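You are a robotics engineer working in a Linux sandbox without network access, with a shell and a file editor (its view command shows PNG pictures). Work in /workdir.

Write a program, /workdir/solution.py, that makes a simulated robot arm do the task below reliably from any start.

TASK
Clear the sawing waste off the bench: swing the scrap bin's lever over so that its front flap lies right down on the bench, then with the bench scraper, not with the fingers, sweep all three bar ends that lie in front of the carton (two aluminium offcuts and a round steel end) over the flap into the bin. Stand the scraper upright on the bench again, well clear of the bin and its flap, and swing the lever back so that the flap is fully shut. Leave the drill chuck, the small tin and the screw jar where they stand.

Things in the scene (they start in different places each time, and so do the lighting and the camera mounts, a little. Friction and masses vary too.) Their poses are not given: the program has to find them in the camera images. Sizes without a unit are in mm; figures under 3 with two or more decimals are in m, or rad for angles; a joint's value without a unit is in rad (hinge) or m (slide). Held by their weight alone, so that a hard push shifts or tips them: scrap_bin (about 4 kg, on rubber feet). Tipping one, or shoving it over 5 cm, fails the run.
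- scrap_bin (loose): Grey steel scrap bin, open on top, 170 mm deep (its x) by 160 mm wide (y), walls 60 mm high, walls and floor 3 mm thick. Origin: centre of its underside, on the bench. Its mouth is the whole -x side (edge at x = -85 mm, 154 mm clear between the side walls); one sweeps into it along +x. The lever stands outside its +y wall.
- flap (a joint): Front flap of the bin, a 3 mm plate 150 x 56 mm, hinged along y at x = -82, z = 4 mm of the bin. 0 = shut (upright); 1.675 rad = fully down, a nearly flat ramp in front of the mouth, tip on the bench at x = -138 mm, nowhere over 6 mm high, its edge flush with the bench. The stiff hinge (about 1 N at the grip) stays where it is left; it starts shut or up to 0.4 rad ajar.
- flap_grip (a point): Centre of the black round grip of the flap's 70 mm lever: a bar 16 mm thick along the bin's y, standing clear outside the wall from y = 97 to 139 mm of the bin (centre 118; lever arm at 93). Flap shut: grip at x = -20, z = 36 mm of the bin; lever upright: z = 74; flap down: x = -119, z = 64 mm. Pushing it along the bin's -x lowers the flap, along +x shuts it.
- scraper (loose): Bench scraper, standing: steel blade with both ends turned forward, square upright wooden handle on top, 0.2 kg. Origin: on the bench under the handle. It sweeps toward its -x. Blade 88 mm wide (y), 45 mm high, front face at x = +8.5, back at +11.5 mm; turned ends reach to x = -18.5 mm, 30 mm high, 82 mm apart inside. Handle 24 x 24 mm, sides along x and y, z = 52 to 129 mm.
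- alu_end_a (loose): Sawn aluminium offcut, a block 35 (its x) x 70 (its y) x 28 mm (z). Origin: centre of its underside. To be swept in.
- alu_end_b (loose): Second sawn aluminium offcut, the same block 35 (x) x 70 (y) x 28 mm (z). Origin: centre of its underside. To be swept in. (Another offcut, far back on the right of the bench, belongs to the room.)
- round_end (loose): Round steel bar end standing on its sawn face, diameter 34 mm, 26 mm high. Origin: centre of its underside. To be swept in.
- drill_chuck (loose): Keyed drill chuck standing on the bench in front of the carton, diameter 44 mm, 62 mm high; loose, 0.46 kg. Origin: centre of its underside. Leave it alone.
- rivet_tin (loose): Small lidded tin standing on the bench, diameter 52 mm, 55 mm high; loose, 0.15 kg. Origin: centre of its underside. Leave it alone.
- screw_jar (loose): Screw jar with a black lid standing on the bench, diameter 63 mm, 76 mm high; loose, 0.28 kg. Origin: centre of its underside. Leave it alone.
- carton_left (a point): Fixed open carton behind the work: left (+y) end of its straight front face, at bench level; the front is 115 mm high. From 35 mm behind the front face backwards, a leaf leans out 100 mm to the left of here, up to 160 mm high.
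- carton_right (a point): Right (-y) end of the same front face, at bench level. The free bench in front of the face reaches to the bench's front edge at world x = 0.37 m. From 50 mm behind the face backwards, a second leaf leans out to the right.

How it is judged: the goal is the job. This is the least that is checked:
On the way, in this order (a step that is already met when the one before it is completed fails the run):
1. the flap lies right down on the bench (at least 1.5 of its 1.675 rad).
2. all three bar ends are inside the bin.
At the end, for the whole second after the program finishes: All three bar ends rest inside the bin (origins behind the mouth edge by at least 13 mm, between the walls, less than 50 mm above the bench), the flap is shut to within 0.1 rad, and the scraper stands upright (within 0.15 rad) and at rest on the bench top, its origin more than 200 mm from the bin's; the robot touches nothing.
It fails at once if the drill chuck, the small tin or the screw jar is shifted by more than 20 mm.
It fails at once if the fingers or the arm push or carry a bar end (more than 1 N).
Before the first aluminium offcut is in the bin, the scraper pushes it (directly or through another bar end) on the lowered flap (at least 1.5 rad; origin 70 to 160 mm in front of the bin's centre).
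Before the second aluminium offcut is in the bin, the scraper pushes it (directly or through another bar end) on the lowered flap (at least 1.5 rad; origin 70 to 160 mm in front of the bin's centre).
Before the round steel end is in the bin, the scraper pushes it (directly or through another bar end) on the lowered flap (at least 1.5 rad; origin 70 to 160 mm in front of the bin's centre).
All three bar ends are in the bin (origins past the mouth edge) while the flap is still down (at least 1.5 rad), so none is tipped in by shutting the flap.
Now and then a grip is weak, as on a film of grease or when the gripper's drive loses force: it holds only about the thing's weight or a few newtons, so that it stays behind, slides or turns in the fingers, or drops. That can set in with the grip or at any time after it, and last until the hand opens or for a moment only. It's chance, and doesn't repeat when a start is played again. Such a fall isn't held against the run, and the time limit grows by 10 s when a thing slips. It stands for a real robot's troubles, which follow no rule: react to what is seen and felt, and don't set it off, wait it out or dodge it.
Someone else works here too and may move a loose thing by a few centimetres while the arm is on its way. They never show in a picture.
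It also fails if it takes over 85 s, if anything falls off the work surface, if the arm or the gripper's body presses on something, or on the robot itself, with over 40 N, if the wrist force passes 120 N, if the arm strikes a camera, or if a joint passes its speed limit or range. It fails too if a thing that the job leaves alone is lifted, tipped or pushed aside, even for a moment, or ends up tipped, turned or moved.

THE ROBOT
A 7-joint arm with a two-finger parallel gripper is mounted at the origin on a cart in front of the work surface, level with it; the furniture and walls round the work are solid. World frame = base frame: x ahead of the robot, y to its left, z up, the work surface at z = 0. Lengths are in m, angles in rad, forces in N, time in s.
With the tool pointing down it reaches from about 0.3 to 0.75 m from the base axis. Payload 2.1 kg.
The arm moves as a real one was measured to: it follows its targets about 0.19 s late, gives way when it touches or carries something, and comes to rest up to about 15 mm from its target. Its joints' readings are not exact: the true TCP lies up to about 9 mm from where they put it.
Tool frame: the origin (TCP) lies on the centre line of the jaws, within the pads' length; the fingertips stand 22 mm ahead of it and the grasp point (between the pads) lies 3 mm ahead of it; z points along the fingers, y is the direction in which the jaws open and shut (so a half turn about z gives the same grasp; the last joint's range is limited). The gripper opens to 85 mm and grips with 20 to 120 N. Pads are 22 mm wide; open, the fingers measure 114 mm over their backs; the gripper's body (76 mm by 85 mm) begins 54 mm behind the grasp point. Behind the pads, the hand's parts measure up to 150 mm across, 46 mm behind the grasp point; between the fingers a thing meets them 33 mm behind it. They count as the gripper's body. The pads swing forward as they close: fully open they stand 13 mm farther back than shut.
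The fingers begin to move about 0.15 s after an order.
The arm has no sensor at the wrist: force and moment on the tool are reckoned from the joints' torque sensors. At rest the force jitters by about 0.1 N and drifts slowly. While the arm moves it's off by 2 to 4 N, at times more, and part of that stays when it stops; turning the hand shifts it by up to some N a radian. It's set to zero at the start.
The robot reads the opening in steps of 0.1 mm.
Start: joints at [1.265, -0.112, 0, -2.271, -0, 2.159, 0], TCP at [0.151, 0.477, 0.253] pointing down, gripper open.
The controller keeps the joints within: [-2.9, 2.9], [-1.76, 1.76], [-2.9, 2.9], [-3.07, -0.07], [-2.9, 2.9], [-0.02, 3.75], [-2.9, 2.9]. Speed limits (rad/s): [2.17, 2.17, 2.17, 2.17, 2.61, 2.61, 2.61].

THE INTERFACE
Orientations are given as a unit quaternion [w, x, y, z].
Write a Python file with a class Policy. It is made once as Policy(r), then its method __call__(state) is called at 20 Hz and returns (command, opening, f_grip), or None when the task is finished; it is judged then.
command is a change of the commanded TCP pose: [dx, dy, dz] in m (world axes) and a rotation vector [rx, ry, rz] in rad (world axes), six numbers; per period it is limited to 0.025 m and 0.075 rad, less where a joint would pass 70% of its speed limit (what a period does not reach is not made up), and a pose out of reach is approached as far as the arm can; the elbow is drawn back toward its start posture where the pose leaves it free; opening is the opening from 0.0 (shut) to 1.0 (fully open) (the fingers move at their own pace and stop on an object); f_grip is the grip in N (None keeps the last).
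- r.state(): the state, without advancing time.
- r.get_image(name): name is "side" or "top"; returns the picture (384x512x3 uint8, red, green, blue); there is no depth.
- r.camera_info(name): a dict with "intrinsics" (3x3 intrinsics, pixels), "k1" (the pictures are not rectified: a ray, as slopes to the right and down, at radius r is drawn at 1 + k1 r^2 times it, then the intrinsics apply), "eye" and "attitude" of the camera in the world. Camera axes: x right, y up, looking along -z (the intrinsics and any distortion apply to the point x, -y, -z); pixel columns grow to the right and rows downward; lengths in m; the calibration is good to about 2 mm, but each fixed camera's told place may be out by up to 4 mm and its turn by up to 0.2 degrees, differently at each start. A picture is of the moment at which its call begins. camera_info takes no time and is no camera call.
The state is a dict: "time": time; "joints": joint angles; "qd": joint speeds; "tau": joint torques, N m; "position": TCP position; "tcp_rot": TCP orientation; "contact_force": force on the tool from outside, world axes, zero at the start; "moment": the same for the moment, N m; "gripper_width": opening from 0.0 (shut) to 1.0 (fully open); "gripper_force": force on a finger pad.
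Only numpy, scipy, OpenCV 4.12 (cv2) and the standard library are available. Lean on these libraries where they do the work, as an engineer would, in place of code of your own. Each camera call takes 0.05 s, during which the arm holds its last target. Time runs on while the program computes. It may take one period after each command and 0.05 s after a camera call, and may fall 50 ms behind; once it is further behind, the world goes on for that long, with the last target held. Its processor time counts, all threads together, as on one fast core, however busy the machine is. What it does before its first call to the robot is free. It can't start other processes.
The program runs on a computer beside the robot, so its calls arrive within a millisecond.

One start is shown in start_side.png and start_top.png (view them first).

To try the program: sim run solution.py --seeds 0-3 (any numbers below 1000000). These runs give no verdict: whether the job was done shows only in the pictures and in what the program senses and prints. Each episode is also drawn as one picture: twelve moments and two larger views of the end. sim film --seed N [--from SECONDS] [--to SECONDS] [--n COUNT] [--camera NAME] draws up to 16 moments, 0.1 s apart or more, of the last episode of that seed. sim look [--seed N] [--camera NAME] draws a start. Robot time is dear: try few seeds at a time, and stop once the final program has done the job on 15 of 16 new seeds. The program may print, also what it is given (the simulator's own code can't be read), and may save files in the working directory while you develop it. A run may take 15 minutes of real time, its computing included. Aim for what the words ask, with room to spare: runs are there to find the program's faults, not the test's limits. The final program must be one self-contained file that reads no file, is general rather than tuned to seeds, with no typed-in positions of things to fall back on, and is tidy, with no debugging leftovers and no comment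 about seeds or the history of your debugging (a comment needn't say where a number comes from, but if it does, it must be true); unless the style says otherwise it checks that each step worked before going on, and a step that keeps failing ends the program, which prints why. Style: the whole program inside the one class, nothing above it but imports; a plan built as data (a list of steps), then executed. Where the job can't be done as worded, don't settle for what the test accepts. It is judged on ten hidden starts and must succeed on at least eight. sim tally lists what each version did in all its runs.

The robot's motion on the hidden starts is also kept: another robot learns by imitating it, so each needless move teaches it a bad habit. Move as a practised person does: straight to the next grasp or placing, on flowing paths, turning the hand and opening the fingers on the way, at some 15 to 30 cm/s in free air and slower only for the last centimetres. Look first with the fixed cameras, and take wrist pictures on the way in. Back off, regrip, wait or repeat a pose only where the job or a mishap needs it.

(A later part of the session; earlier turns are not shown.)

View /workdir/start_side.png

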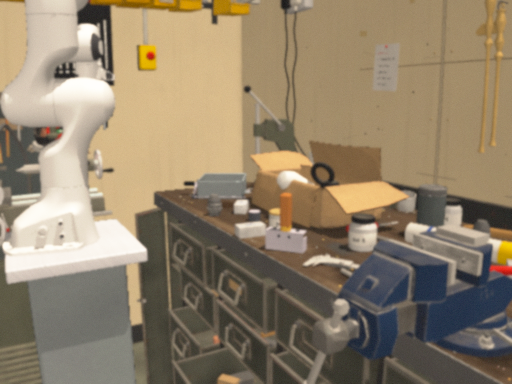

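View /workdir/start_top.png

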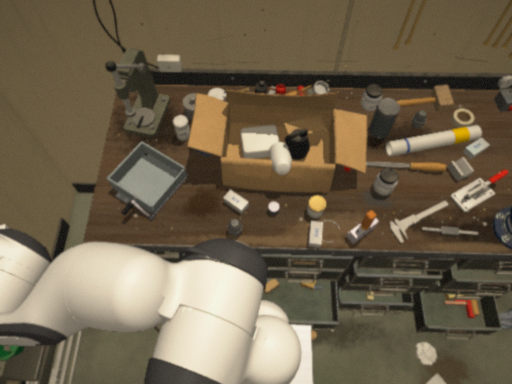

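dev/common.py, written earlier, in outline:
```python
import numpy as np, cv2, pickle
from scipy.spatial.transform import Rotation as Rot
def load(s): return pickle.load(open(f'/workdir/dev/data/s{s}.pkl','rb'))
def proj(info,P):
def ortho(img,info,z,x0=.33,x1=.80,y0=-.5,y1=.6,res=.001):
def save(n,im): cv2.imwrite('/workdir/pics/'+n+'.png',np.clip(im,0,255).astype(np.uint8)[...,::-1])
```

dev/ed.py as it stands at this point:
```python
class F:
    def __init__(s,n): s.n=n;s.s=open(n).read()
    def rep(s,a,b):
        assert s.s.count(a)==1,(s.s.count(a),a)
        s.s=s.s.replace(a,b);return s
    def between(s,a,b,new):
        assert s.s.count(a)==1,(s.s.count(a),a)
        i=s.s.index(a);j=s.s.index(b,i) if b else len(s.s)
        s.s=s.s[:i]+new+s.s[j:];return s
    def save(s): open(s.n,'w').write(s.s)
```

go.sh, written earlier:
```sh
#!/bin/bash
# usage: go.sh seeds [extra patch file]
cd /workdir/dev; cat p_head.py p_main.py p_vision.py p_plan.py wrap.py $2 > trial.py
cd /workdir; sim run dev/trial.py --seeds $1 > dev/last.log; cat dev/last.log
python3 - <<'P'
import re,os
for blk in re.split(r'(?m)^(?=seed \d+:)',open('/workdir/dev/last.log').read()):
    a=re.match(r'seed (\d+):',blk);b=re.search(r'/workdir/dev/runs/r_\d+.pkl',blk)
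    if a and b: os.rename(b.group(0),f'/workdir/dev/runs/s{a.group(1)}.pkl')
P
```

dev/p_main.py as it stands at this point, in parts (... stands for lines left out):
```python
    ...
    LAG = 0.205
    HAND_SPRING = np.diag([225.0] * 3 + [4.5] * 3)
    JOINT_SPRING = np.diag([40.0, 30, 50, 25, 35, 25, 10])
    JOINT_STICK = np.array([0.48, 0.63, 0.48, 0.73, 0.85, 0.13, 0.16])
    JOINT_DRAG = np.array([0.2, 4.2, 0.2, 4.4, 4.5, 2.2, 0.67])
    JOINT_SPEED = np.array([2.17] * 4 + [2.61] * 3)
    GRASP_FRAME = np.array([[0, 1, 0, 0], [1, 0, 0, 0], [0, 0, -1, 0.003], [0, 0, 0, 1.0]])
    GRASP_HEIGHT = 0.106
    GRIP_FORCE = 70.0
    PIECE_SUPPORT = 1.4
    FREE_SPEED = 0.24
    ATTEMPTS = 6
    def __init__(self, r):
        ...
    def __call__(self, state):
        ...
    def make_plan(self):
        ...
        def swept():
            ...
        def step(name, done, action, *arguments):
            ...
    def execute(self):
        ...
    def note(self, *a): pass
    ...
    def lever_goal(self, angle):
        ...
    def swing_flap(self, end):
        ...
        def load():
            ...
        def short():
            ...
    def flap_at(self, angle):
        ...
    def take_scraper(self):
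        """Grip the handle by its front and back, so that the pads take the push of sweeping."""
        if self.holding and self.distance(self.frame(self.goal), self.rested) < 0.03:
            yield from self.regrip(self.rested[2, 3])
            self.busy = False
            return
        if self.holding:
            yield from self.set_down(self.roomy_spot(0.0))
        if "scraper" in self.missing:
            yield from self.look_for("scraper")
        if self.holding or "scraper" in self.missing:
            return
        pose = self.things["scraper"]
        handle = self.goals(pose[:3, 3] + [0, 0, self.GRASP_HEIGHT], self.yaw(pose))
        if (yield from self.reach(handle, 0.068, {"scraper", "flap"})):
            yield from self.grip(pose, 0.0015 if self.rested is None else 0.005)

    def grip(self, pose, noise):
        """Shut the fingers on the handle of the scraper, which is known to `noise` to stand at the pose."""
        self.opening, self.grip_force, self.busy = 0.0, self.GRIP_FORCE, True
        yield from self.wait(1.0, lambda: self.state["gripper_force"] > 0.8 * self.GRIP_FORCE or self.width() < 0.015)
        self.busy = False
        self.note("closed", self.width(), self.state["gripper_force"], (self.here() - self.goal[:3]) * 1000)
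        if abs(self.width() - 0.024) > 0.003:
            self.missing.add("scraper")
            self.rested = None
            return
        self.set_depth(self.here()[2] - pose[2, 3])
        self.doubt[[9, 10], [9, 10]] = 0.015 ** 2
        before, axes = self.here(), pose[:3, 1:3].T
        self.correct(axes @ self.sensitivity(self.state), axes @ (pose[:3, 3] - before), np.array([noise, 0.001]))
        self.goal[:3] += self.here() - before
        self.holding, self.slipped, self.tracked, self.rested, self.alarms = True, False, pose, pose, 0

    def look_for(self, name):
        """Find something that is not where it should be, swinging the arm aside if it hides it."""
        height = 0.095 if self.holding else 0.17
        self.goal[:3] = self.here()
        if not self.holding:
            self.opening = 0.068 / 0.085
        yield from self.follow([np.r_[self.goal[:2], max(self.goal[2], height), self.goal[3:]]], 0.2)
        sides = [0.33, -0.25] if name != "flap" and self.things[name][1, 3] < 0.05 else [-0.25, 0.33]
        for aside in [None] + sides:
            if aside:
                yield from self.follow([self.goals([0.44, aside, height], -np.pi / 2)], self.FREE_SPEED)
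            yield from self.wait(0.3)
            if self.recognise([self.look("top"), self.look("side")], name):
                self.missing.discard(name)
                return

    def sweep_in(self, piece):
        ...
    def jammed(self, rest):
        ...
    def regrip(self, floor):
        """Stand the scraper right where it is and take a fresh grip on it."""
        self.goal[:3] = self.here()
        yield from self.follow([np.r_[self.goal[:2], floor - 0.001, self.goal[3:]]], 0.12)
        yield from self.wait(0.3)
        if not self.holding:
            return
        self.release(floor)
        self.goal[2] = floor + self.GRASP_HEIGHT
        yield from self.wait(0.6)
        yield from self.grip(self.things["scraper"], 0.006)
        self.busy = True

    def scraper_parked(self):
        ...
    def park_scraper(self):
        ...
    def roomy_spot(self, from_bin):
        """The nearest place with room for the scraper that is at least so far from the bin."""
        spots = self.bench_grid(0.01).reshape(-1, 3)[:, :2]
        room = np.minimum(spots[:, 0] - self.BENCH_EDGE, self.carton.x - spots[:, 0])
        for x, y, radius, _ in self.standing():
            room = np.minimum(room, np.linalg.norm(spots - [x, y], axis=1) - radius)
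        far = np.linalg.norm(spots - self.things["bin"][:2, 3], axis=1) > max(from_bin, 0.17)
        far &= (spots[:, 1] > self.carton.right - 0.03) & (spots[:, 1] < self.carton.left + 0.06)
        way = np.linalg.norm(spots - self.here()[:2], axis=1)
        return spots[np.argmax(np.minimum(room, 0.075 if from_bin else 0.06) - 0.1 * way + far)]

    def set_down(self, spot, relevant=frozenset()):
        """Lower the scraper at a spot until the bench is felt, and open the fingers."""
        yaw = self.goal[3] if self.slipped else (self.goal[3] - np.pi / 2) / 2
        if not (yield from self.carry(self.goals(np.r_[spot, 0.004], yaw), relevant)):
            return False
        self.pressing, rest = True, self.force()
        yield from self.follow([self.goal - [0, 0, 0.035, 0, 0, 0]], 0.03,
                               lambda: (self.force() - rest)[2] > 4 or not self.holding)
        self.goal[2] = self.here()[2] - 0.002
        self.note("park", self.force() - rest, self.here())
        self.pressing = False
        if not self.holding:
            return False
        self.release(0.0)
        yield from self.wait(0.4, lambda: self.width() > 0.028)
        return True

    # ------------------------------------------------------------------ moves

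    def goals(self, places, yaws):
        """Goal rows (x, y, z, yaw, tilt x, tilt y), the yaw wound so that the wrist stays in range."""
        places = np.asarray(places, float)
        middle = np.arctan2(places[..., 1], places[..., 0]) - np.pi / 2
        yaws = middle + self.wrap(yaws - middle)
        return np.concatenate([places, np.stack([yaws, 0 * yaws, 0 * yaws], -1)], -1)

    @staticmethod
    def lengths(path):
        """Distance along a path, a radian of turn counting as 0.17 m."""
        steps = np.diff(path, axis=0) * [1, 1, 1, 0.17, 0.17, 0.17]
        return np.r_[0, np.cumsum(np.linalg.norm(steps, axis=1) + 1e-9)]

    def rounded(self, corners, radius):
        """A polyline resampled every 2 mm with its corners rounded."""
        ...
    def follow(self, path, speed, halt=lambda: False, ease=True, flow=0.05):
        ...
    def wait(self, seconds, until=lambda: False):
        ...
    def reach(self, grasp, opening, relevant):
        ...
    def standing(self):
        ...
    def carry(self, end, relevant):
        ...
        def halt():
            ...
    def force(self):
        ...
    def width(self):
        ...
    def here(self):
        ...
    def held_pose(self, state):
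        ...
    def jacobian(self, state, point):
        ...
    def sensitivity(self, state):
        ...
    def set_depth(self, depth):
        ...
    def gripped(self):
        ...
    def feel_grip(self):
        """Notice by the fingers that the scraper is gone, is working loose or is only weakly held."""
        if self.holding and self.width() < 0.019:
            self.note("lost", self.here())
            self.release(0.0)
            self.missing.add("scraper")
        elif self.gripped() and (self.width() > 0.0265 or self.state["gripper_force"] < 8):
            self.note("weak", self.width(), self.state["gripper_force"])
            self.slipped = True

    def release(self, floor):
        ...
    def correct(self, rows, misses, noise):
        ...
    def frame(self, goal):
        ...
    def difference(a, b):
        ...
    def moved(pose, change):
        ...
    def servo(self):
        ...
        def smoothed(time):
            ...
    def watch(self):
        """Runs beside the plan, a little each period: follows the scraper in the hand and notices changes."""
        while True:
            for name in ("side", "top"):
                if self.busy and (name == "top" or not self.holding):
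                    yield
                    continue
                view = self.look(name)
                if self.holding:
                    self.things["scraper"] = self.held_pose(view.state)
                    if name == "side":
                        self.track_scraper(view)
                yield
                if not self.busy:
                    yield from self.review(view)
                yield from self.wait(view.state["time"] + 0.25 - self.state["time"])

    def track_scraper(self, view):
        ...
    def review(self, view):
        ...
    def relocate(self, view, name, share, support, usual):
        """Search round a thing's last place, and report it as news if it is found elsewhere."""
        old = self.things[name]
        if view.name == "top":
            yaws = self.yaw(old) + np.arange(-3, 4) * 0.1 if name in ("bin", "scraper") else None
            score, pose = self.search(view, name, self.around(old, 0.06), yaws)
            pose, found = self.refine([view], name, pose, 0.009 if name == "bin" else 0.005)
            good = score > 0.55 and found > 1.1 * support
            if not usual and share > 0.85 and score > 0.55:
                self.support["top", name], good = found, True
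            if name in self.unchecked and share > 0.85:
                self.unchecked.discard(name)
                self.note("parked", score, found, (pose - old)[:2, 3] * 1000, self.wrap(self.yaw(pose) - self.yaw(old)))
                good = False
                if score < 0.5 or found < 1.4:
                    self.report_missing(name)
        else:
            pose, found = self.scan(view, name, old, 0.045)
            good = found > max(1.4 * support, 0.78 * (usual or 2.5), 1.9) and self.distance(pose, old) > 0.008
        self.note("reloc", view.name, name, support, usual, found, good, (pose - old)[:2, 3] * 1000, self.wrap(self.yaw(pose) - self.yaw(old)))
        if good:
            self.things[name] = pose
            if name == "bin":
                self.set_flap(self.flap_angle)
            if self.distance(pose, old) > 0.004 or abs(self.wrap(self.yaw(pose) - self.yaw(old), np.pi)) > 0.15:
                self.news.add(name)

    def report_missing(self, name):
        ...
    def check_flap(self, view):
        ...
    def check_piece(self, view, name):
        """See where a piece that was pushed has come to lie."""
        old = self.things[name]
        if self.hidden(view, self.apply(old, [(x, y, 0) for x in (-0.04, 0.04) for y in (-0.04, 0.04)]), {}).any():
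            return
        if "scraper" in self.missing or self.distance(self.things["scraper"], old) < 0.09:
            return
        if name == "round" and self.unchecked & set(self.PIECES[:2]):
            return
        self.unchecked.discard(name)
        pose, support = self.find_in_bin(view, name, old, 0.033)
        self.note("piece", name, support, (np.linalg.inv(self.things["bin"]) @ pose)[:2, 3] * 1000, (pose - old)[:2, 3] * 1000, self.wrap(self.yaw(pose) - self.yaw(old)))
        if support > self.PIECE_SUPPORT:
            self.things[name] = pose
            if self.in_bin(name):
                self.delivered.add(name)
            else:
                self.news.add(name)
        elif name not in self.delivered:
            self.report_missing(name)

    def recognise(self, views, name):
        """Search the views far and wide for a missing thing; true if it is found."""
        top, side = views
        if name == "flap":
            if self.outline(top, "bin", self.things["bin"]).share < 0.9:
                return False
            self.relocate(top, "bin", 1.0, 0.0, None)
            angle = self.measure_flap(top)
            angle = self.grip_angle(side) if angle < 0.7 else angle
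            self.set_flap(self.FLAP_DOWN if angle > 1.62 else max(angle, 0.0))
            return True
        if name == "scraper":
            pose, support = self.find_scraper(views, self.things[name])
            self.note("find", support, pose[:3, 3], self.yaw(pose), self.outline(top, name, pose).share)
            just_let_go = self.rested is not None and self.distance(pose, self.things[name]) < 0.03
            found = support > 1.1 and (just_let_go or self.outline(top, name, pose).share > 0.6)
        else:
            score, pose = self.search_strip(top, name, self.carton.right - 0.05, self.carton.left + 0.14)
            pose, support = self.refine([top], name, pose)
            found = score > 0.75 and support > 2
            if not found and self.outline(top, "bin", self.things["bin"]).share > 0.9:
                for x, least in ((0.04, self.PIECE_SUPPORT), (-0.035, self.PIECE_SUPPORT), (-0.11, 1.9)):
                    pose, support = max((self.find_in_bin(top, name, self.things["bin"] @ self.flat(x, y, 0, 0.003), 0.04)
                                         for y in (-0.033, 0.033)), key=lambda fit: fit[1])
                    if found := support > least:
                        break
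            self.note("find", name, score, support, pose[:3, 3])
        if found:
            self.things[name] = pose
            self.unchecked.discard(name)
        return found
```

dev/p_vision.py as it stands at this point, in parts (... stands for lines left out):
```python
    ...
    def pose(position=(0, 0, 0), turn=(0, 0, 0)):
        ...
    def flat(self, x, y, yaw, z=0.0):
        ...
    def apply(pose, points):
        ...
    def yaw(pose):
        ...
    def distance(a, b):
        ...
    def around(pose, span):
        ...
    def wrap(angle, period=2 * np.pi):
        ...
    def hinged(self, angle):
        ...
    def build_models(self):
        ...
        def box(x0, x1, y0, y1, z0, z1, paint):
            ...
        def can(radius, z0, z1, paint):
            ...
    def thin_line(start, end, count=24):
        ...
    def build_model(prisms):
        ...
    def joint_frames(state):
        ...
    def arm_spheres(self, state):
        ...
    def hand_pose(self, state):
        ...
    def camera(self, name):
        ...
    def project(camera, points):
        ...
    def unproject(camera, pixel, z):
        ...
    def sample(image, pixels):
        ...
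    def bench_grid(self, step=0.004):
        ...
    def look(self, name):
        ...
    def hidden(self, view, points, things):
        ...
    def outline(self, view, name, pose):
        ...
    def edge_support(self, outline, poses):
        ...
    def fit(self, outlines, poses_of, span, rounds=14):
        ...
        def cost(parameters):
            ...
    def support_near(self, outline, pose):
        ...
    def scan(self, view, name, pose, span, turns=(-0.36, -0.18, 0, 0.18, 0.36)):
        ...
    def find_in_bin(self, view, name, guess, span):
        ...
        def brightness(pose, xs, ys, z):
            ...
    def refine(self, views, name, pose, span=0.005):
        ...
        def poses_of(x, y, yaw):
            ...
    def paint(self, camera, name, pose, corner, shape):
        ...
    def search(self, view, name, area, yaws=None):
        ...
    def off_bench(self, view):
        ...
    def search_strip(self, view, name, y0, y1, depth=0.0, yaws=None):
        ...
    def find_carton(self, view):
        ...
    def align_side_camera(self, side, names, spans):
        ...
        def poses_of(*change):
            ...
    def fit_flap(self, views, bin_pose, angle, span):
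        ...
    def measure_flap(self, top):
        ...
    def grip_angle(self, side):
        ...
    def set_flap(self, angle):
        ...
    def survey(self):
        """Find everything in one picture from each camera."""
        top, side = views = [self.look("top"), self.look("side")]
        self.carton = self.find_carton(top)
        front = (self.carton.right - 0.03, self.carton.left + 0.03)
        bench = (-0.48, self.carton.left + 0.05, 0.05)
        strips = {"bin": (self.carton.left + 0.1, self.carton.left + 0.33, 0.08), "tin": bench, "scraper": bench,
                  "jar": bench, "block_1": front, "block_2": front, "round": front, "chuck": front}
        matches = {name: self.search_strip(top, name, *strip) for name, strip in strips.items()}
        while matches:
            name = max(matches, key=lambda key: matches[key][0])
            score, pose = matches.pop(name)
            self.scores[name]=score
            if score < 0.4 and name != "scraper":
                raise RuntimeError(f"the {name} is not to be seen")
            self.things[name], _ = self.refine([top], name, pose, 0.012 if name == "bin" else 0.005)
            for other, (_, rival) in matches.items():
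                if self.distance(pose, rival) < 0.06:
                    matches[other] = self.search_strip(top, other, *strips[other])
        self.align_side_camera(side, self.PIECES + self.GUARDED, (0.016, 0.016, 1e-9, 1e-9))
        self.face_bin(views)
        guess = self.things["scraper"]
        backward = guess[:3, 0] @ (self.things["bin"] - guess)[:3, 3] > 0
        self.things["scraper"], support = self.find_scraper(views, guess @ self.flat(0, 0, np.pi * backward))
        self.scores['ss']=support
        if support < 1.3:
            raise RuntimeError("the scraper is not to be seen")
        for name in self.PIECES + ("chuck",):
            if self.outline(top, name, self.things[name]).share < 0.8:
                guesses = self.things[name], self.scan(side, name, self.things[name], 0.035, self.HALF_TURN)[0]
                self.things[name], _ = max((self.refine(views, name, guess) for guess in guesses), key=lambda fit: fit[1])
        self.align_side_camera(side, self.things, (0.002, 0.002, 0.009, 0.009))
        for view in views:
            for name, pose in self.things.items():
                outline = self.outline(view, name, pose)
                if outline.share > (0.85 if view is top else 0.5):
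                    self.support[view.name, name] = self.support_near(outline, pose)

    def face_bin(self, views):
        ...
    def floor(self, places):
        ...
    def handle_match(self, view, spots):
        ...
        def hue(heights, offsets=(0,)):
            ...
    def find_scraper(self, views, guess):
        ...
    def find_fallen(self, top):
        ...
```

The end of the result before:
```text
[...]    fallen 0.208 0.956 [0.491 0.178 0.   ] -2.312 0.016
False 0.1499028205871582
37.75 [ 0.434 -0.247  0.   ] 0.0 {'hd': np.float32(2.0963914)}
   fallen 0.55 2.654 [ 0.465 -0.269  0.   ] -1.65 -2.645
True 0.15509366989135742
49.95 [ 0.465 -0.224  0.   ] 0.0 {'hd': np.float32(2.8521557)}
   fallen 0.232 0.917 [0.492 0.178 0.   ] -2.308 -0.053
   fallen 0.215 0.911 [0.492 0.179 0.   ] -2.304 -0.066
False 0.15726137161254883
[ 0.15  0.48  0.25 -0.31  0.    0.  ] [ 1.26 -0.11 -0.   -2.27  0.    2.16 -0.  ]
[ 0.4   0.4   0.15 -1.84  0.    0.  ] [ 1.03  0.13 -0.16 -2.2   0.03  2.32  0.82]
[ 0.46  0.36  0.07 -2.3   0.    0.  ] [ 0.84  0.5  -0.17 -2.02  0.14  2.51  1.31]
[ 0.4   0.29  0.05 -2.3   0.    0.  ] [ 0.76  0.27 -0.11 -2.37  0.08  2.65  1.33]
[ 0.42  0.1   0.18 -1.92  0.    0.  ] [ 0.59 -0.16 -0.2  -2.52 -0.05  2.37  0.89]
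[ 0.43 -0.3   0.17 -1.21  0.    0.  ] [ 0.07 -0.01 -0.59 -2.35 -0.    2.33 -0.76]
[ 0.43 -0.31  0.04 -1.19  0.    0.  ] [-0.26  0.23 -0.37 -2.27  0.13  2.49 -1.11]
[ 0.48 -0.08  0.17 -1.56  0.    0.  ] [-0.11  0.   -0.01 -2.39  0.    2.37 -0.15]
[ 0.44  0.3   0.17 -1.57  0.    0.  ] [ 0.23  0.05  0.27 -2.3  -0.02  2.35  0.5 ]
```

```bash
cd /workdir/dev && python3 -c "
from common import *
d=load(5);save('z1',np.vstack([ortho(d['top'][0],d['top_info'],z,.3,.8,-.85,.55) for z in (0,.14)]))"
```

View /workdir/pics/z1.png

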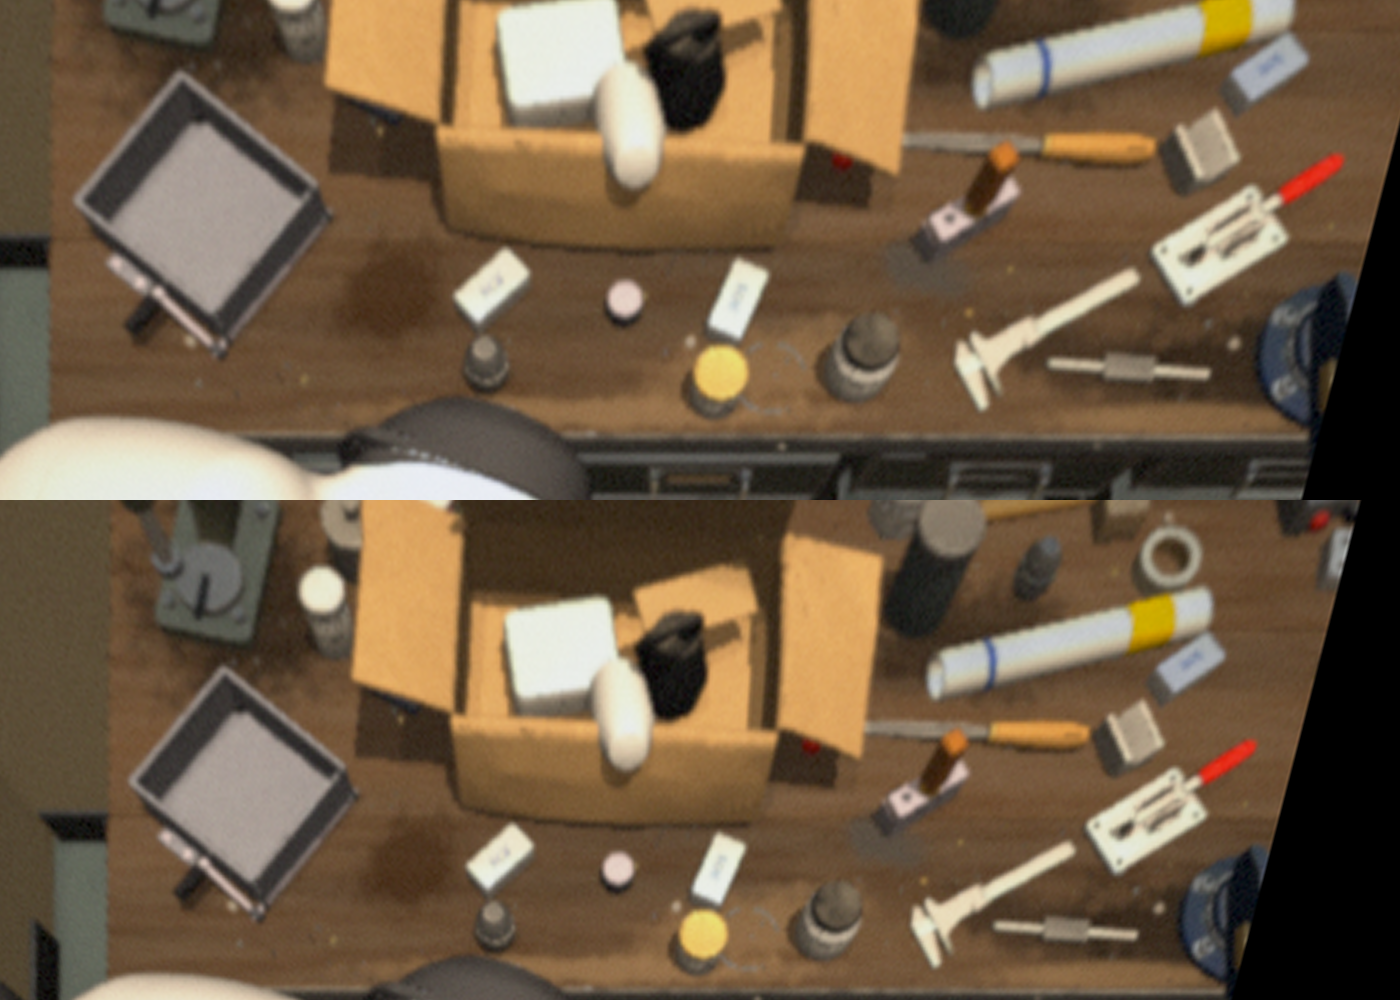

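```bash
cd /workdir/dev && python3 - <<'E'
from ed import F
F('p_main.py').rep('''        if "scraper" in self.missing:
            yield from self.look_for("scraper")
        if self.holding or "scraper" in self.missing:
            return
''','''        if "scraper" in self.missing:
            yield from self.look_for("scraper")
        if "fallen" in self.things:
            yield from self.stand_up()
        if self.holding or "scraper" in self.missing:
            return
''').rep('''    def look_for(self, name):''','''    def stand_up(self):
        """Take the fallen scraper with the hand leaning over the end of its handle and tip it upright.
        Where there is no room to lean, take it from above and lay it where there is."""
        fallen = self.things["fallen"]
        place, direction = self.apply(fallen, [0.038, 0, 0.023]), self.yaw(fallen)
        place[2] += self.floor(place)
        lean = np.pi / 4 if self.lean_room(place[None], direction)[0] > 0 else 0.0
        grasp, rise = self.leaning(place, direction, lean), np.array([0, 0, 1, 0, 0, 0])
        self.opening = 0.052 / 0.085
        yield from self.follow(self.rounded([self.goal, grasp + 0.13 * rise, grasp], 0.018), self.FREE_SPEED)
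        yield from self.wait(0.7)
        self.things["scraper"] = self.flat(*self.things.pop("fallen")[:2, 3], self.yaw(self.things["scraper"]))
        self.rested, self.busy = None, True
        if (yield from self.close_on_handle()):
            along = np.copysign(np.pi / 2, direction)
            if lean:
                spot = np.r_[self.roomy_spot(0.0), 0.122]
            else:
                spots = self.bench_grid(0.01)[5:14, 28:68].reshape(-1, 3) + [0, 0, 0.035]
                rooms = {way: self.lean_room(spots, way, True) for way in (along, -along)}
                along = max(rooms, key=lambda way: min(rooms[way].max(), 0.012))
                spot = spots[np.argmax(np.minimum(rooms[along], 0.02) - 0.02 * np.linalg.norm(spots - place, axis=1))]
            end = self.leaning(spot, along, -lean)
            end[3] = grasp[3] + along - direction
            path = self.rounded([self.goal, grasp + 0.11 * rise, end + 0.085 * rise, end], 0.015)
            yield from self.follow(path, 0.18)
            yield from self.lower()
            if lean and self.width() > 0.019:
                backward = np.cos(direction - self.yaw(self.things["scraper"])) > 0
                self.things["scraper"] = self.rested = self.flat(*spot[:2], along if backward else -along)
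        self.opening = 0.06 / 0.085
        yield from self.wait(0.5)
        away = self.goal + np.r_[0.05 * self.frame(self.goal)[:3, 2], 0, 0, 0]
        upright = np.r_[away[:2], 0.18, away[3], 0, 0]
        yield from self.follow(self.rounded([self.goal, away, upright], 0.015), self.FREE_SPEED)
        self.busy = False

    def leaning(self, place, direction, lean):
        """The goal with the jaws across a direction and the hand leaning toward it."""
        middle = np.arctan2(place[1], place[0]) - np.pi / 2
        yaw = middle + self.wrap(direction + np.pi / 2 - middle, np.pi)
        return np.r_[place, yaw, -lean * np.sin(direction), lean * np.cos(direction)]

    def lean_room(self, places, direction, with_scraper=False):
        """Clearance of the hand when it leans over a lying handle at each of the places."""
        spheres = [(0.707 * back, side, 0.023 + 0.707 * back, radius) for back, side, radius in (
            (0.05, -0.045, 0.022), (0.05, 0.045, 0.022), (0.09, 0, 0.052), (0.14, 0, 0.052), (0.27, 0, 0.075))]
        if with_scraper:
            spheres += [(along, side, 0, 0.03) for along in (-0.08, 0) for side in (-0.02, 0.02)]
        spheres = np.array(spheres)
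        centres = self.apply(self.flat(*places[:, :2].T, direction), spheres[:, :3])[:, :, None]
        carton = [(self.carton.x + back, y, back, 0.16) for back in (0.03, 0.09)
                  for y in np.linspace(self.carton.right, self.carton.left, 12)]
        rows = np.vstack([self.standing(), carton, (0, 0, 0.22, 1)])
        beside = np.maximum(np.linalg.norm(centres[..., :2] - rows[:, :2], axis=-1) - rows[:, 2], 0)
        return (np.hypot(beside, np.maximum(centres[..., 2] - rows[:, 3], 0)) - spheres[:, 3:]).min((1, 2))

    def look_for(self, name):''').between('''    def grip(self, pose, noise):''','''            self.missing.add("scraper")
            self.rested = None''','''    def close_on_handle(self):
        """Shut the fingers; true if they stop at the handle's width."""
        self.opening, self.grip_force = 0.0, self.GRIP_FORCE
        yield from self.wait(1.0, lambda: self.state["gripper_force"] > 0.8 * self.GRIP_FORCE or self.width() < 0.015)
        self.note("closed", self.width(), self.state["gripper_force"], (self.here() - self.goal[:3]) * 1000)
        return abs(self.width() - 0.024) < 0.003

    def grip(self, pose, noise):
        """Grip the scraper, which is known to `noise` to stand at the pose."""
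        self.busy = True
        closed = yield from self.close_on_handle()
        self.busy = False
        if not closed:
''').between('''        self.pressing, rest = True, self.force()
        yield from self.follow([self.goal - [0, 0, 0.035''','''        if not self.holding:
            return False
        self.release(0.0)''','''        yield from self.lower()
''').rep('''    # ------------------------------------------------------------------ moves
''','''    # ------------------------------------------------------------------ moves

    def lower(self):
        """Lower what is in the hand until the bench is felt."""
        self.pressing, rest = True, self.force()
        yield from self.follow([self.goal - [0, 0, 0.035, 0, 0, 0]], 0.03,
                               lambda: (self.force() - rest)[2] > 4 or self.width() < 0.019)
        self.goal[2] = self.here()[2] - 0.002
        self.note("lowered", self.force() - rest, self.here())
        self.pressing = False
''').rep('''or self.outline(top, name, pose).share > 0.6)
''','''or self.outline(top, name, pose).share > 0.6)
            if not found and (fallen := self.find_fallen(top)) is not None:
                self.things["fallen"] = fallen
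                return True
''').rep('''            self.things[name] = pose
            self.unchecked.discard(name)
        return found''','''            self.things[name] = pose
            self.missing.discard(name)
            self.unchecked.discard(name)
        return found''').rep('''            self.set_flap(self.FLAP_DOWN if angle > 1.62 else max(angle, 0.0))
''','''            self.set_flap(self.FLAP_DOWN if angle > 1.62 else max(angle, 0.0))
            self.missing.discard(name)
''').rep('''            if self.recognise([self.look("top"), self.look("side")], name):
                self.missing.discard(name)
                return
''','''            views = [self.look("top"), self.look("side")]
            if self.recognise(views, name):
                yield from self.review(views[0])
                return
''').rep('''                if not self.busy:
                    yield from self.review(view)''','''                if not self.busy and "scraper" not in self.missing:
                    yield from self.review(view)''').rep("np.minimum(room, 0.075 if from_bin else 0.06)","np.minimum(room, 0.075)").save()
E
./go.sh 10 f.py | grep -v -E "pkl|drawn"
```

```text
seed 10: ran (64.64 s, 0.89 s of it while the program computed)
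  peaks (forces smoothed over 0.04 s; joint_speed as a share of its limit): {'wrist_N': 21.16, 'joint_speed': 0.7}
  printed:
    0.70 lower the flap
    5.80 lever 7.346 [ 1.455 -0.43  -0.232]
    6.35 take the scraper
    8.55 flap top 1.72
    10.55 closed 0.023 68.571 [ 0.079 -1.179 -2.273]
    10.55 sweep in block_1
    10.55 plan 2.9 0.035 [87.  0.]
    11.60 FAULT on [ 0.447 -0.242  0.066]
    12.00 FAULT off
    12.30 lost [ 0.48  -0.082  0.069]
    12.30 take the scraper
    12.65 find 0.0 [ 0.473 -0.095  0.   ] -1.501 0.0
    12.65 fallen 0.552 2.644 [ 0.465 -0.269  0.   ] -1.635 -2.503
    16.88 closed 0.023 70.366 [ 0.122 -1.981  0.236]
    20.77 lowered [-3.603  2.521  9.254] [ 0.441 -0.261  0.107]
    22.73 take the scraper
    23.12 find 1.702 [ 0.435 -0.282  0.   ] -1.835 0.367
    25.77 closed 0.026 63.078 [ 1.539  0.513 -0.632]
    25.77 sweep in block_1
    25.77 plan 2.9 0.035 [87.  0.]
    32.08 swept 60 False [ 0.909 -3.203 -0.655] [ 0.018 -2.151 -1.478]
    32.23 sweep in round
    32.23 plan 1.8 0.017 [ 48. -33.]
    34.77 piece block_1 2.023 [ 36.547 -13.102] [-3.795  0.113] 0.009
    40.27 swept 60 False [-1.653 -3.169 -0.501] [ 0.725 -1.32  -0.568]
    40.42 sweep in block_2
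    40.42 plan 7.3 0.035 [70.  4.]
    42.98 piece block_1 2.095 [ 36.387 -13.054] [-0.143 -0.086] 0.0
    43.03 piece round 1.817 [-23.023  25.222] [-6.573  0.499] 0.0
    45.48 FAULT on [ 0.502 -0.148  0.007]
    49.48 swept 60 False [-1.2   -0.492 -0.684] [-1.208 -1.637  0.882]
    49.63 stand the scraper clear
    49.98 slid 0.022 0.0
    50.08 stand the scraper clear
    50.18 FAULT off
    50.48 lost [0.566 0.253 0.026]
    50.58 stand the scraper clear
    51.28 find 1.68 [0.561 0.255 0.003] -2.212 0.0
    52.98 closed 0.023 68.706 [-1.666 -0.281 -1.46 ]
    55.48 piece block_1 1.86 [ 37.588 -13.112] [0.846 0.854] -0.025
    55.53 piece block_2 1.917 [-19.856 -13.412] [4.189 8.53 ] 0.008
    55.58 piece round 2.097 [-22.501  25.099] [0.44  0.306] -0.0
    56.13 lowered [-3.273 -1.185  8.974] [ 0.478 -0.019  0.   ]
    56.73 shut the flap
    61.58 lever 7.405 [ 4.918 -0.588 -9.378]
    62.83 parked 1.19 2.325 [ 0.053 -3.217] -0.051
    63.13 flap side 0.02
1 run
```

```bash
cd /workdir/dev && python3 - <<'E'
import pickle
from common import *
d=pickle.load(open('runs/s10.pkl','rb'))
ims=[]
for t in (14.5,16,17,18,18.8,19.6,20.6,21.6,22.3,23.1,25.6,27,49.5,52.9,64.5,64.5):
    cam='top' if len(ims)==15 else 'side'
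    q=min([q for q in d['pics'] if q[0]==cam],key=lambda q:abs(q[1]['time']-t));o=cv2.resize(q[2][:,:340],None,fx=1.35,fy=1.35);cv2.putText(o,'%.1f'%q[1]['time'],(5,20),0,.6,(255,255,0),2);ims.append(o)
save('z1',np.vstack([np.hstack(ims[i:i+4]) for i in range(0,16,4)]))
for l in d['log']:
    if 12<l['state']['time']<27 and round(l['state']['time']*20)%10==0: print(round(l['state']['time'],1),l['goal'].round(2),(l['miss']*1000).round(0),np.round(l['state']['contact_force']),np.round(l['state']['joints'],1),np.abs(l['state']['qd']).max().round(2))
E
python3 replay.py 10; cd ..; sim film --seed 10 --from 15 --to 26 --n 12 --camera side
```

View /workdir/pics/z1.png

```text
12.5 [ 0.48 -0.08  0.17 -1.56  0.    0.  ] [  8.  -1.  -1.  -5. -19. -13.] [ 0.  4. -0.] [-0.1  0.   0.  -2.4  0.   2.4 -0.1] 0.1
13.0 [ 0.48 -0.09  0.17 -1.61  0.03 -0.  ] [  3.   3.   6.   5. -10.   1.] [1. 2. 1.] [-0.2 -0.  -0.  -2.4  0.   2.4 -0.2] 0.0
13.5 [ 0.48 -0.14  0.17 -2.01  0.21 -0.01] [ -3.  -5.  -0. -17.   6.  12.] [2. 4. 1.] [-0.2  0.  -0.1 -2.4  0.1  2.3 -0.2] 0.54
13.5 [ 0.48 -0.15  0.17 -2.06  0.24 -0.02] [ -2.  -6.  -1. -20.   4.  12.] [2. 5. 1.] [-0.2  0.  -0.1 -2.4  0.2  2.3 -0.2] 0.6
14.0 [ 0.47 -0.21  0.16 -2.52  0.46 -0.03] [ 0.  0. -0. -6. -5. -1.] [1. 1. 1.] [-0.3  0.1 -0.1 -2.2  0.4  2.2 -0.1] 0.46
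14.0 [ 0.47 -0.22  0.16 -2.57  0.48 -0.03] [  0.   1.  -0.   0.  -2. -10.] [2. 1. 0.] [-0.3  0.1 -0.2 -2.2  0.4  2.1 -0.1] 0.39
14.5 [ 0.46 -0.29  0.15 -3.07  0.72 -0.05] [-1. -1. -1.  2. -5. -6.] [3. 2. 0.] [-0.5  0.4 -0.2 -1.9  0.5  1.8  0.2] 0.78
15.0 [ 0.46 -0.31  0.1  -3.21  0.78 -0.05] [ 3.  8.  3. 15.  7.  5.] [2. 1. 1.] [-0.7  0.6 -0.2 -1.7  0.6  1.6  0.5] 0.33
15.0 [ 0.46 -0.31  0.09 -3.21  0.78 -0.05] [ 4.  8.  3. 18.  9.  8.] [ 3. -1.  1.] [-0.7  0.6 -0.2 -1.7  0.6  1.6  0.5] 0.3
15.5 [ 0.46 -0.31  0.03 -3.21  0.78 -0.05] [ 1. -6.  0. -7. -8. 15.] [ 3.  0. -1.] [-0.7  0.7 -0.1 -1.6  0.6  1.7  0.5] 0.34
15.5 [ 0.46 -0.31  0.03 -3.21  0.78 -0.05] [ -0.  -7.   1. -10. -10.  16.] [2. 1. 1.] [-0.7  0.7 -0.1 -1.6  0.6  1.7  0.5] 0.3
16.0 [ 0.46 -0.31  0.02 -3.21  0.78 -0.05] [ -2.   1.  -2. -10.   7.  16.] [ 2. -0.  1.] [-0.8  0.8 -0.  -1.6  0.6  1.8  0.5] 0.13
16.5 [ 0.46 -0.31  0.02 -3.21  0.78 -0.05] [-2.  1. -1. -1. 12. -9.] [3. 1. 1.] [-0.8  0.8  0.  -1.6  0.6  1.8  0.5] 0.07
16.5 [ 0.46 -0.31  0.02 -3.21  0.78 -0.05] [ -2.   1.  -1.  -1.  13. -10.] [3. 1. 0.] [-0.8  0.8  0.  -1.6  0.5  1.8  0.5] 0.07
17.0 [ 0.46 -0.31  0.04 -3.21  0.78 -0.05] [-0.  2. -0. -2.  7. -7.] [2. 0. 2.] [-0.9  0.8  0.1 -1.6  0.5  1.8  0.5] 0.08
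17.0 [ 0.46 -0.31  0.04 -3.21  0.78 -0.05] [-0.  2. -0. -2.  4. -5.] [ 2. -0.  2.] [-0.9  0.8  0.1 -1.6  0.5  1.8  0.5] 0.11
17.5 [ 0.46 -0.31  0.12 -3.21  0.77 -0.05] [ -1.   2.   9.  27. -17.  -5.] [ 2. -0. -4.] [-0.9  0.7  0.1 -1.6  0.5  1.8  0.6] 0.36
17.5 [ 0.46 -0.31  0.13 -3.2   0.75 -0.05] [ -1.   2.   7.  27. -15.  -6.] [ 1.  1. -3.] [-0.9  0.7  0.1 -1.6  0.5  1.8  0.6] 0.38
18.0 [ 0.46 -0.29  0.15 -3.19  0.33 -0.04] [ 2.  6. -3. 30. -6.  3.] [ 2. -2. -2.] [-0.9  0.5  0.1 -1.8  0.4  1.8  0.7] 0.88
18.0 [ 0.46 -0.29  0.16 -3.19  0.28 -0.03] [ 2.  5. -3. 28. -6.  3.] [ 2. -1. -2.] [-0.9  0.4  0.1 -1.8  0.4  1.9  0.7] 0.93
18.5 [ 0.45 -0.28  0.18 -3.17 -0.17 -0.02] [  3.  -4.   1.  17. -17. -17.] [ 4.  0. -4.] [-0.7  0.2  0.1 -2.2  0.1  2.3  0.9] 0.93
18.5 [ 0.45 -0.28  0.18 -3.16 -0.22 -0.02] [  4.  -2.   1.  17. -18. -17.] [ 3. -2. -4.] [-0.7  0.1  0.1 -2.2  0.1  2.3  1. ] 1.02
19.0 [ 0.44 -0.26  0.2  -3.15 -0.66 -0.  ] [  2.  -3.   1.  17. -22. -24.] [ 2. -1. -2.] [-0.6 -0.   0.2 -2.4 -0.6  2.5  1.5] 1.57
19.0 [ 0.44 -0.26  0.2  -3.15 -0.7  -0.  ] [  1.  -3.   1.  16. -18. -23.] [ 2. -2. -1.] [-0.6 -0.   0.2 -2.4 -0.6  2.5  1.6] 1.55
19.5 [ 0.44 -0.26  0.15 -3.14 -0.79 -0.  ] [ -1.  -3.  -0. -34.  18.  10.] [ 3. -2.  0.] [-0.6 -0.   0.3 -2.5 -1.1  2.4  2.1] 0.61
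19.5 [ 0.44 -0.26  0.14 -3.14 -0.79 -0.  ] [ -2.  -2.  -2. -35.  22.  11.] [ 2. -2.  0.] [-0.6 -0.   0.3 -2.5 -1.1  2.4  2.1] 0.57
20.0 [ 0.44 -0.26  0.12 -3.14 -0.79 -0.  ] [  3.   4.   2. -30.   5.  26.] [ 2. -2. -1.] [-0.6  0.1  0.2 -2.4 -1.3  2.4  2.3] 0.23
20.0 [ 0.44 -0.26  0.12 -3.14 -0.79 -0.  ] [  1.   3.   3. -29.   4.  24.] [ 2. -2. -1.] [-0.6  0.1  0.2 -2.4 -1.3  2.4  2.3] 0.19
20.5 [ 0.44 -0.26  0.11 -3.14 -0.79 -0.  ] [ -2.   0.   0. -23.   5.  22.] [ 2. -1.  1.] [-0.5  0.2  0.2 -2.4 -1.3  2.4  2.3] 0.11
20.5 [ 0.44 -0.26  0.1  -3.14 -0.79 -0.  ] [ -2.   0.  -0. -22.   4.  23.] [ 3. -1.  1.] [-0.5  0.2  0.2 -2.4 -1.3  2.4  2.4] 0.11
21.0 [ 0.44 -0.26  0.1  -3.14 -0.79 -0.  ] [ -2.   1.  -6. -11.   2.  20.] [ 2. -2.  1.] [-0.4  0.2  0.1 -2.4 -1.3  2.4  2.4] 0.09
21.0 [ 0.44 -0.26  0.1  -3.14 -0.79 -0.  ] [ -2.   1.  -5. -11.   2.  19.] [ 1. -2.  1.] [-0.4  0.2  0.1 -2.4 -1.3  2.4  2.4] 0.08
21.5 [ 0.44 -0.24  0.12 -3.14 -0.78 -0.  ] [-0. -1. -0. -7. -6. 14.] [ 3. -3. -1.] [-0.4  0.2  0.1 -2.4 -1.3  2.4  2.4] 0.08
21.5 [ 0.44 -0.24  0.13 -3.14 -0.78 -0.  ] [-0. -1.  0. -6. -6. 11.] [ 3. -2. -1.] [-0.4  0.2  0.1 -2.4 -1.3  2.4  2.4] 0.09
22.0 [ 0.44 -0.22  0.16 -3.14 -0.34 -0.  ] [ -1.  -4.   1. -36.   7.  31.] [ 2. -1. -1.] [-0.4  0.   0.1 -2.5 -1.1  2.4  2.2] 1.45
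22.0 [ 0.44 -0.22  0.17 -3.14 -0.29 -0.  ] [ -1.  -6.  -1. -40.   4.  32.] [ 2. -1. -1.] [-0.4  0.   0.1 -2.5 -1.   2.4  2.1] 1.61
22.5 [ 0.44 -0.22  0.18 -3.14 -0.03 -0.  ] [ 2.  7. -4. 24. 19.  7.] [ 2. -1.  0.] [-0.4 -0.1 -0.1 -2.4 -0.3  2.5  1.4] 1.1
22.5 [ 0.44 -0.22  0.18 -3.14 -0.02 -0.  ] [ 2.  8. -5. 32. 22. -1.] [ 3. -2.  0.] [-0.4 -0.1 -0.1 -2.4 -0.2  2.5  1.3] 0.91
23.0 [ 0.44 -0.23  0.18 -3.14  0.    0.  ] [ -3.   1.   5.  41.  -5. -30.] [0. 1. 1.] [-0.4 -0.  -0.1 -2.4 -0.1  2.4  1.1] 0.12
23.0 [ 0.44 -0.23  0.18 -3.14  0.    0.  ] [ -3.   1.   5.  39.  -5. -28.] [1. 1. 0.] [-0.4 -0.  -0.1 -2.4 -0.1  2.4  1.1] 0.1
23.5 [ 0.44 -0.23  0.18 -3.07  0.    0.  ] [-2.  3.  4. 20. -2. -9.] [ 2. -1. -1.] [-0.4  0.  -0.1 -2.3 -0.   2.4  1.1] 0.06
23.5 [ 0.44 -0.23  0.18 -3.03  0.    0.  ] [-2.  3.  4. 17. -2. -8.] [ 2. -1. -1.] [-0.4  0.  -0.1 -2.3 -0.   2.4  1.1] 0.1
24.0 [ 0.44 -0.26  0.18 -2.48  0.    0.  ] [-1. -1.  1.  1.  5. 16.] [2. 2. 0.] [-0.4  0.  -0.1 -2.3  0.   2.3  0.8] 1.23
24.5 [ 0.44 -0.28  0.17 -1.89  0.    0.  ] [  1.  -3.  -3. -10.  16.  83.] [ 2.  3. -0.] [-0.5  0.  -0.1 -2.3  0.   2.3  0.2] 1.1
24.5 [ 0.44 -0.28  0.17 -1.86  0.    0.  ] [  1.  -4.  -2. -11.  16.  94.] [2. 1. 0.] [-0.5  0.  -0.1 -2.3  0.   2.3  0.1] 1.24
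25.0 [ 0.43 -0.28  0.12 -1.84  0.    0.  ] [  2.   4.  -4.  -8.  13. -31.] [1. 1. 2.] [-0.5  0.1 -0.1 -2.3  0.   2.4 -0.4] 0.39
25.0 [ 0.43 -0.28  0.11 -1.84  0.    0.  ] [  2.   4.  -2.  -8.  10. -35.] [2. 2. 2.] [-0.5  0.1 -0.1 -2.3  0.   2.4 -0.4] 0.34
25.5 [ 0.43 -0.28  0.11 -1.84  0.    0.  ] [ -0.  -0.   3. -10.  -4. -32.] [ 1.  1. -0.] [-0.5  0.2 -0.1 -2.3  0.   2.5 -0.4] 0.1
25.5 [ 0.43 -0.28  0.11 -1.84  0.    0.  ] [ -0.  -0.   2. -10.  -3. -27.] [1. 1. 1.] [-0.5  0.2 -0.1 -2.3  0.   2.5 -0.4] 0.1
26.0 [ 0.43 -0.28  0.03 -1.84  0.    0.  ] [-4. -3. -0. -7.  4. -4.] [-0.  2. -3.] [-0.5  0.2 -0.1 -2.3  0.   2.5 -0.3] 0.04
26.0 [ 0.43 -0.28  0.04 -1.84  0.    0.  ] [-4. -2.  0. -4.  4. -3.] [-1.  1. -3.] [-0.5  0.2 -0.1 -2.3  0.   2.5 -0.3] 0.14
26.5 [ 0.44 -0.24  0.07 -1.8   0.    0.  ] [-5.  3. -2.  9.  5. -0.] [ 1. -0. -2.] [-0.5  0.1 -0.1 -2.3 -0.   2.4 -0.3] 0.35
26.5 [ 0.45 -0.23  0.07 -1.8   0.    0.  ] [-5.  3. -5. 10.  8.  1.] [ 3.  0. -2.] [-0.5  0.1 -0.1 -2.3 -0.   2.4 -0.3] 0.33
27.0 [ 0.47 -0.12  0.07 -1.72  0.    0.  ] [ 2.  0. -0.  2.  2.  8.] [-0.  1. -2.] [-0.4 -0.   0.  -2.4 -0.   2.4 -0.2] 0.33
10  chuck 1.6(0-16) 0.8(0-63) tin 0.4(0-63) 0.4(0-63) jar 1.1(0-63) 0.1(0-63)
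picture: /workdir/pics/part_3_10.png
```

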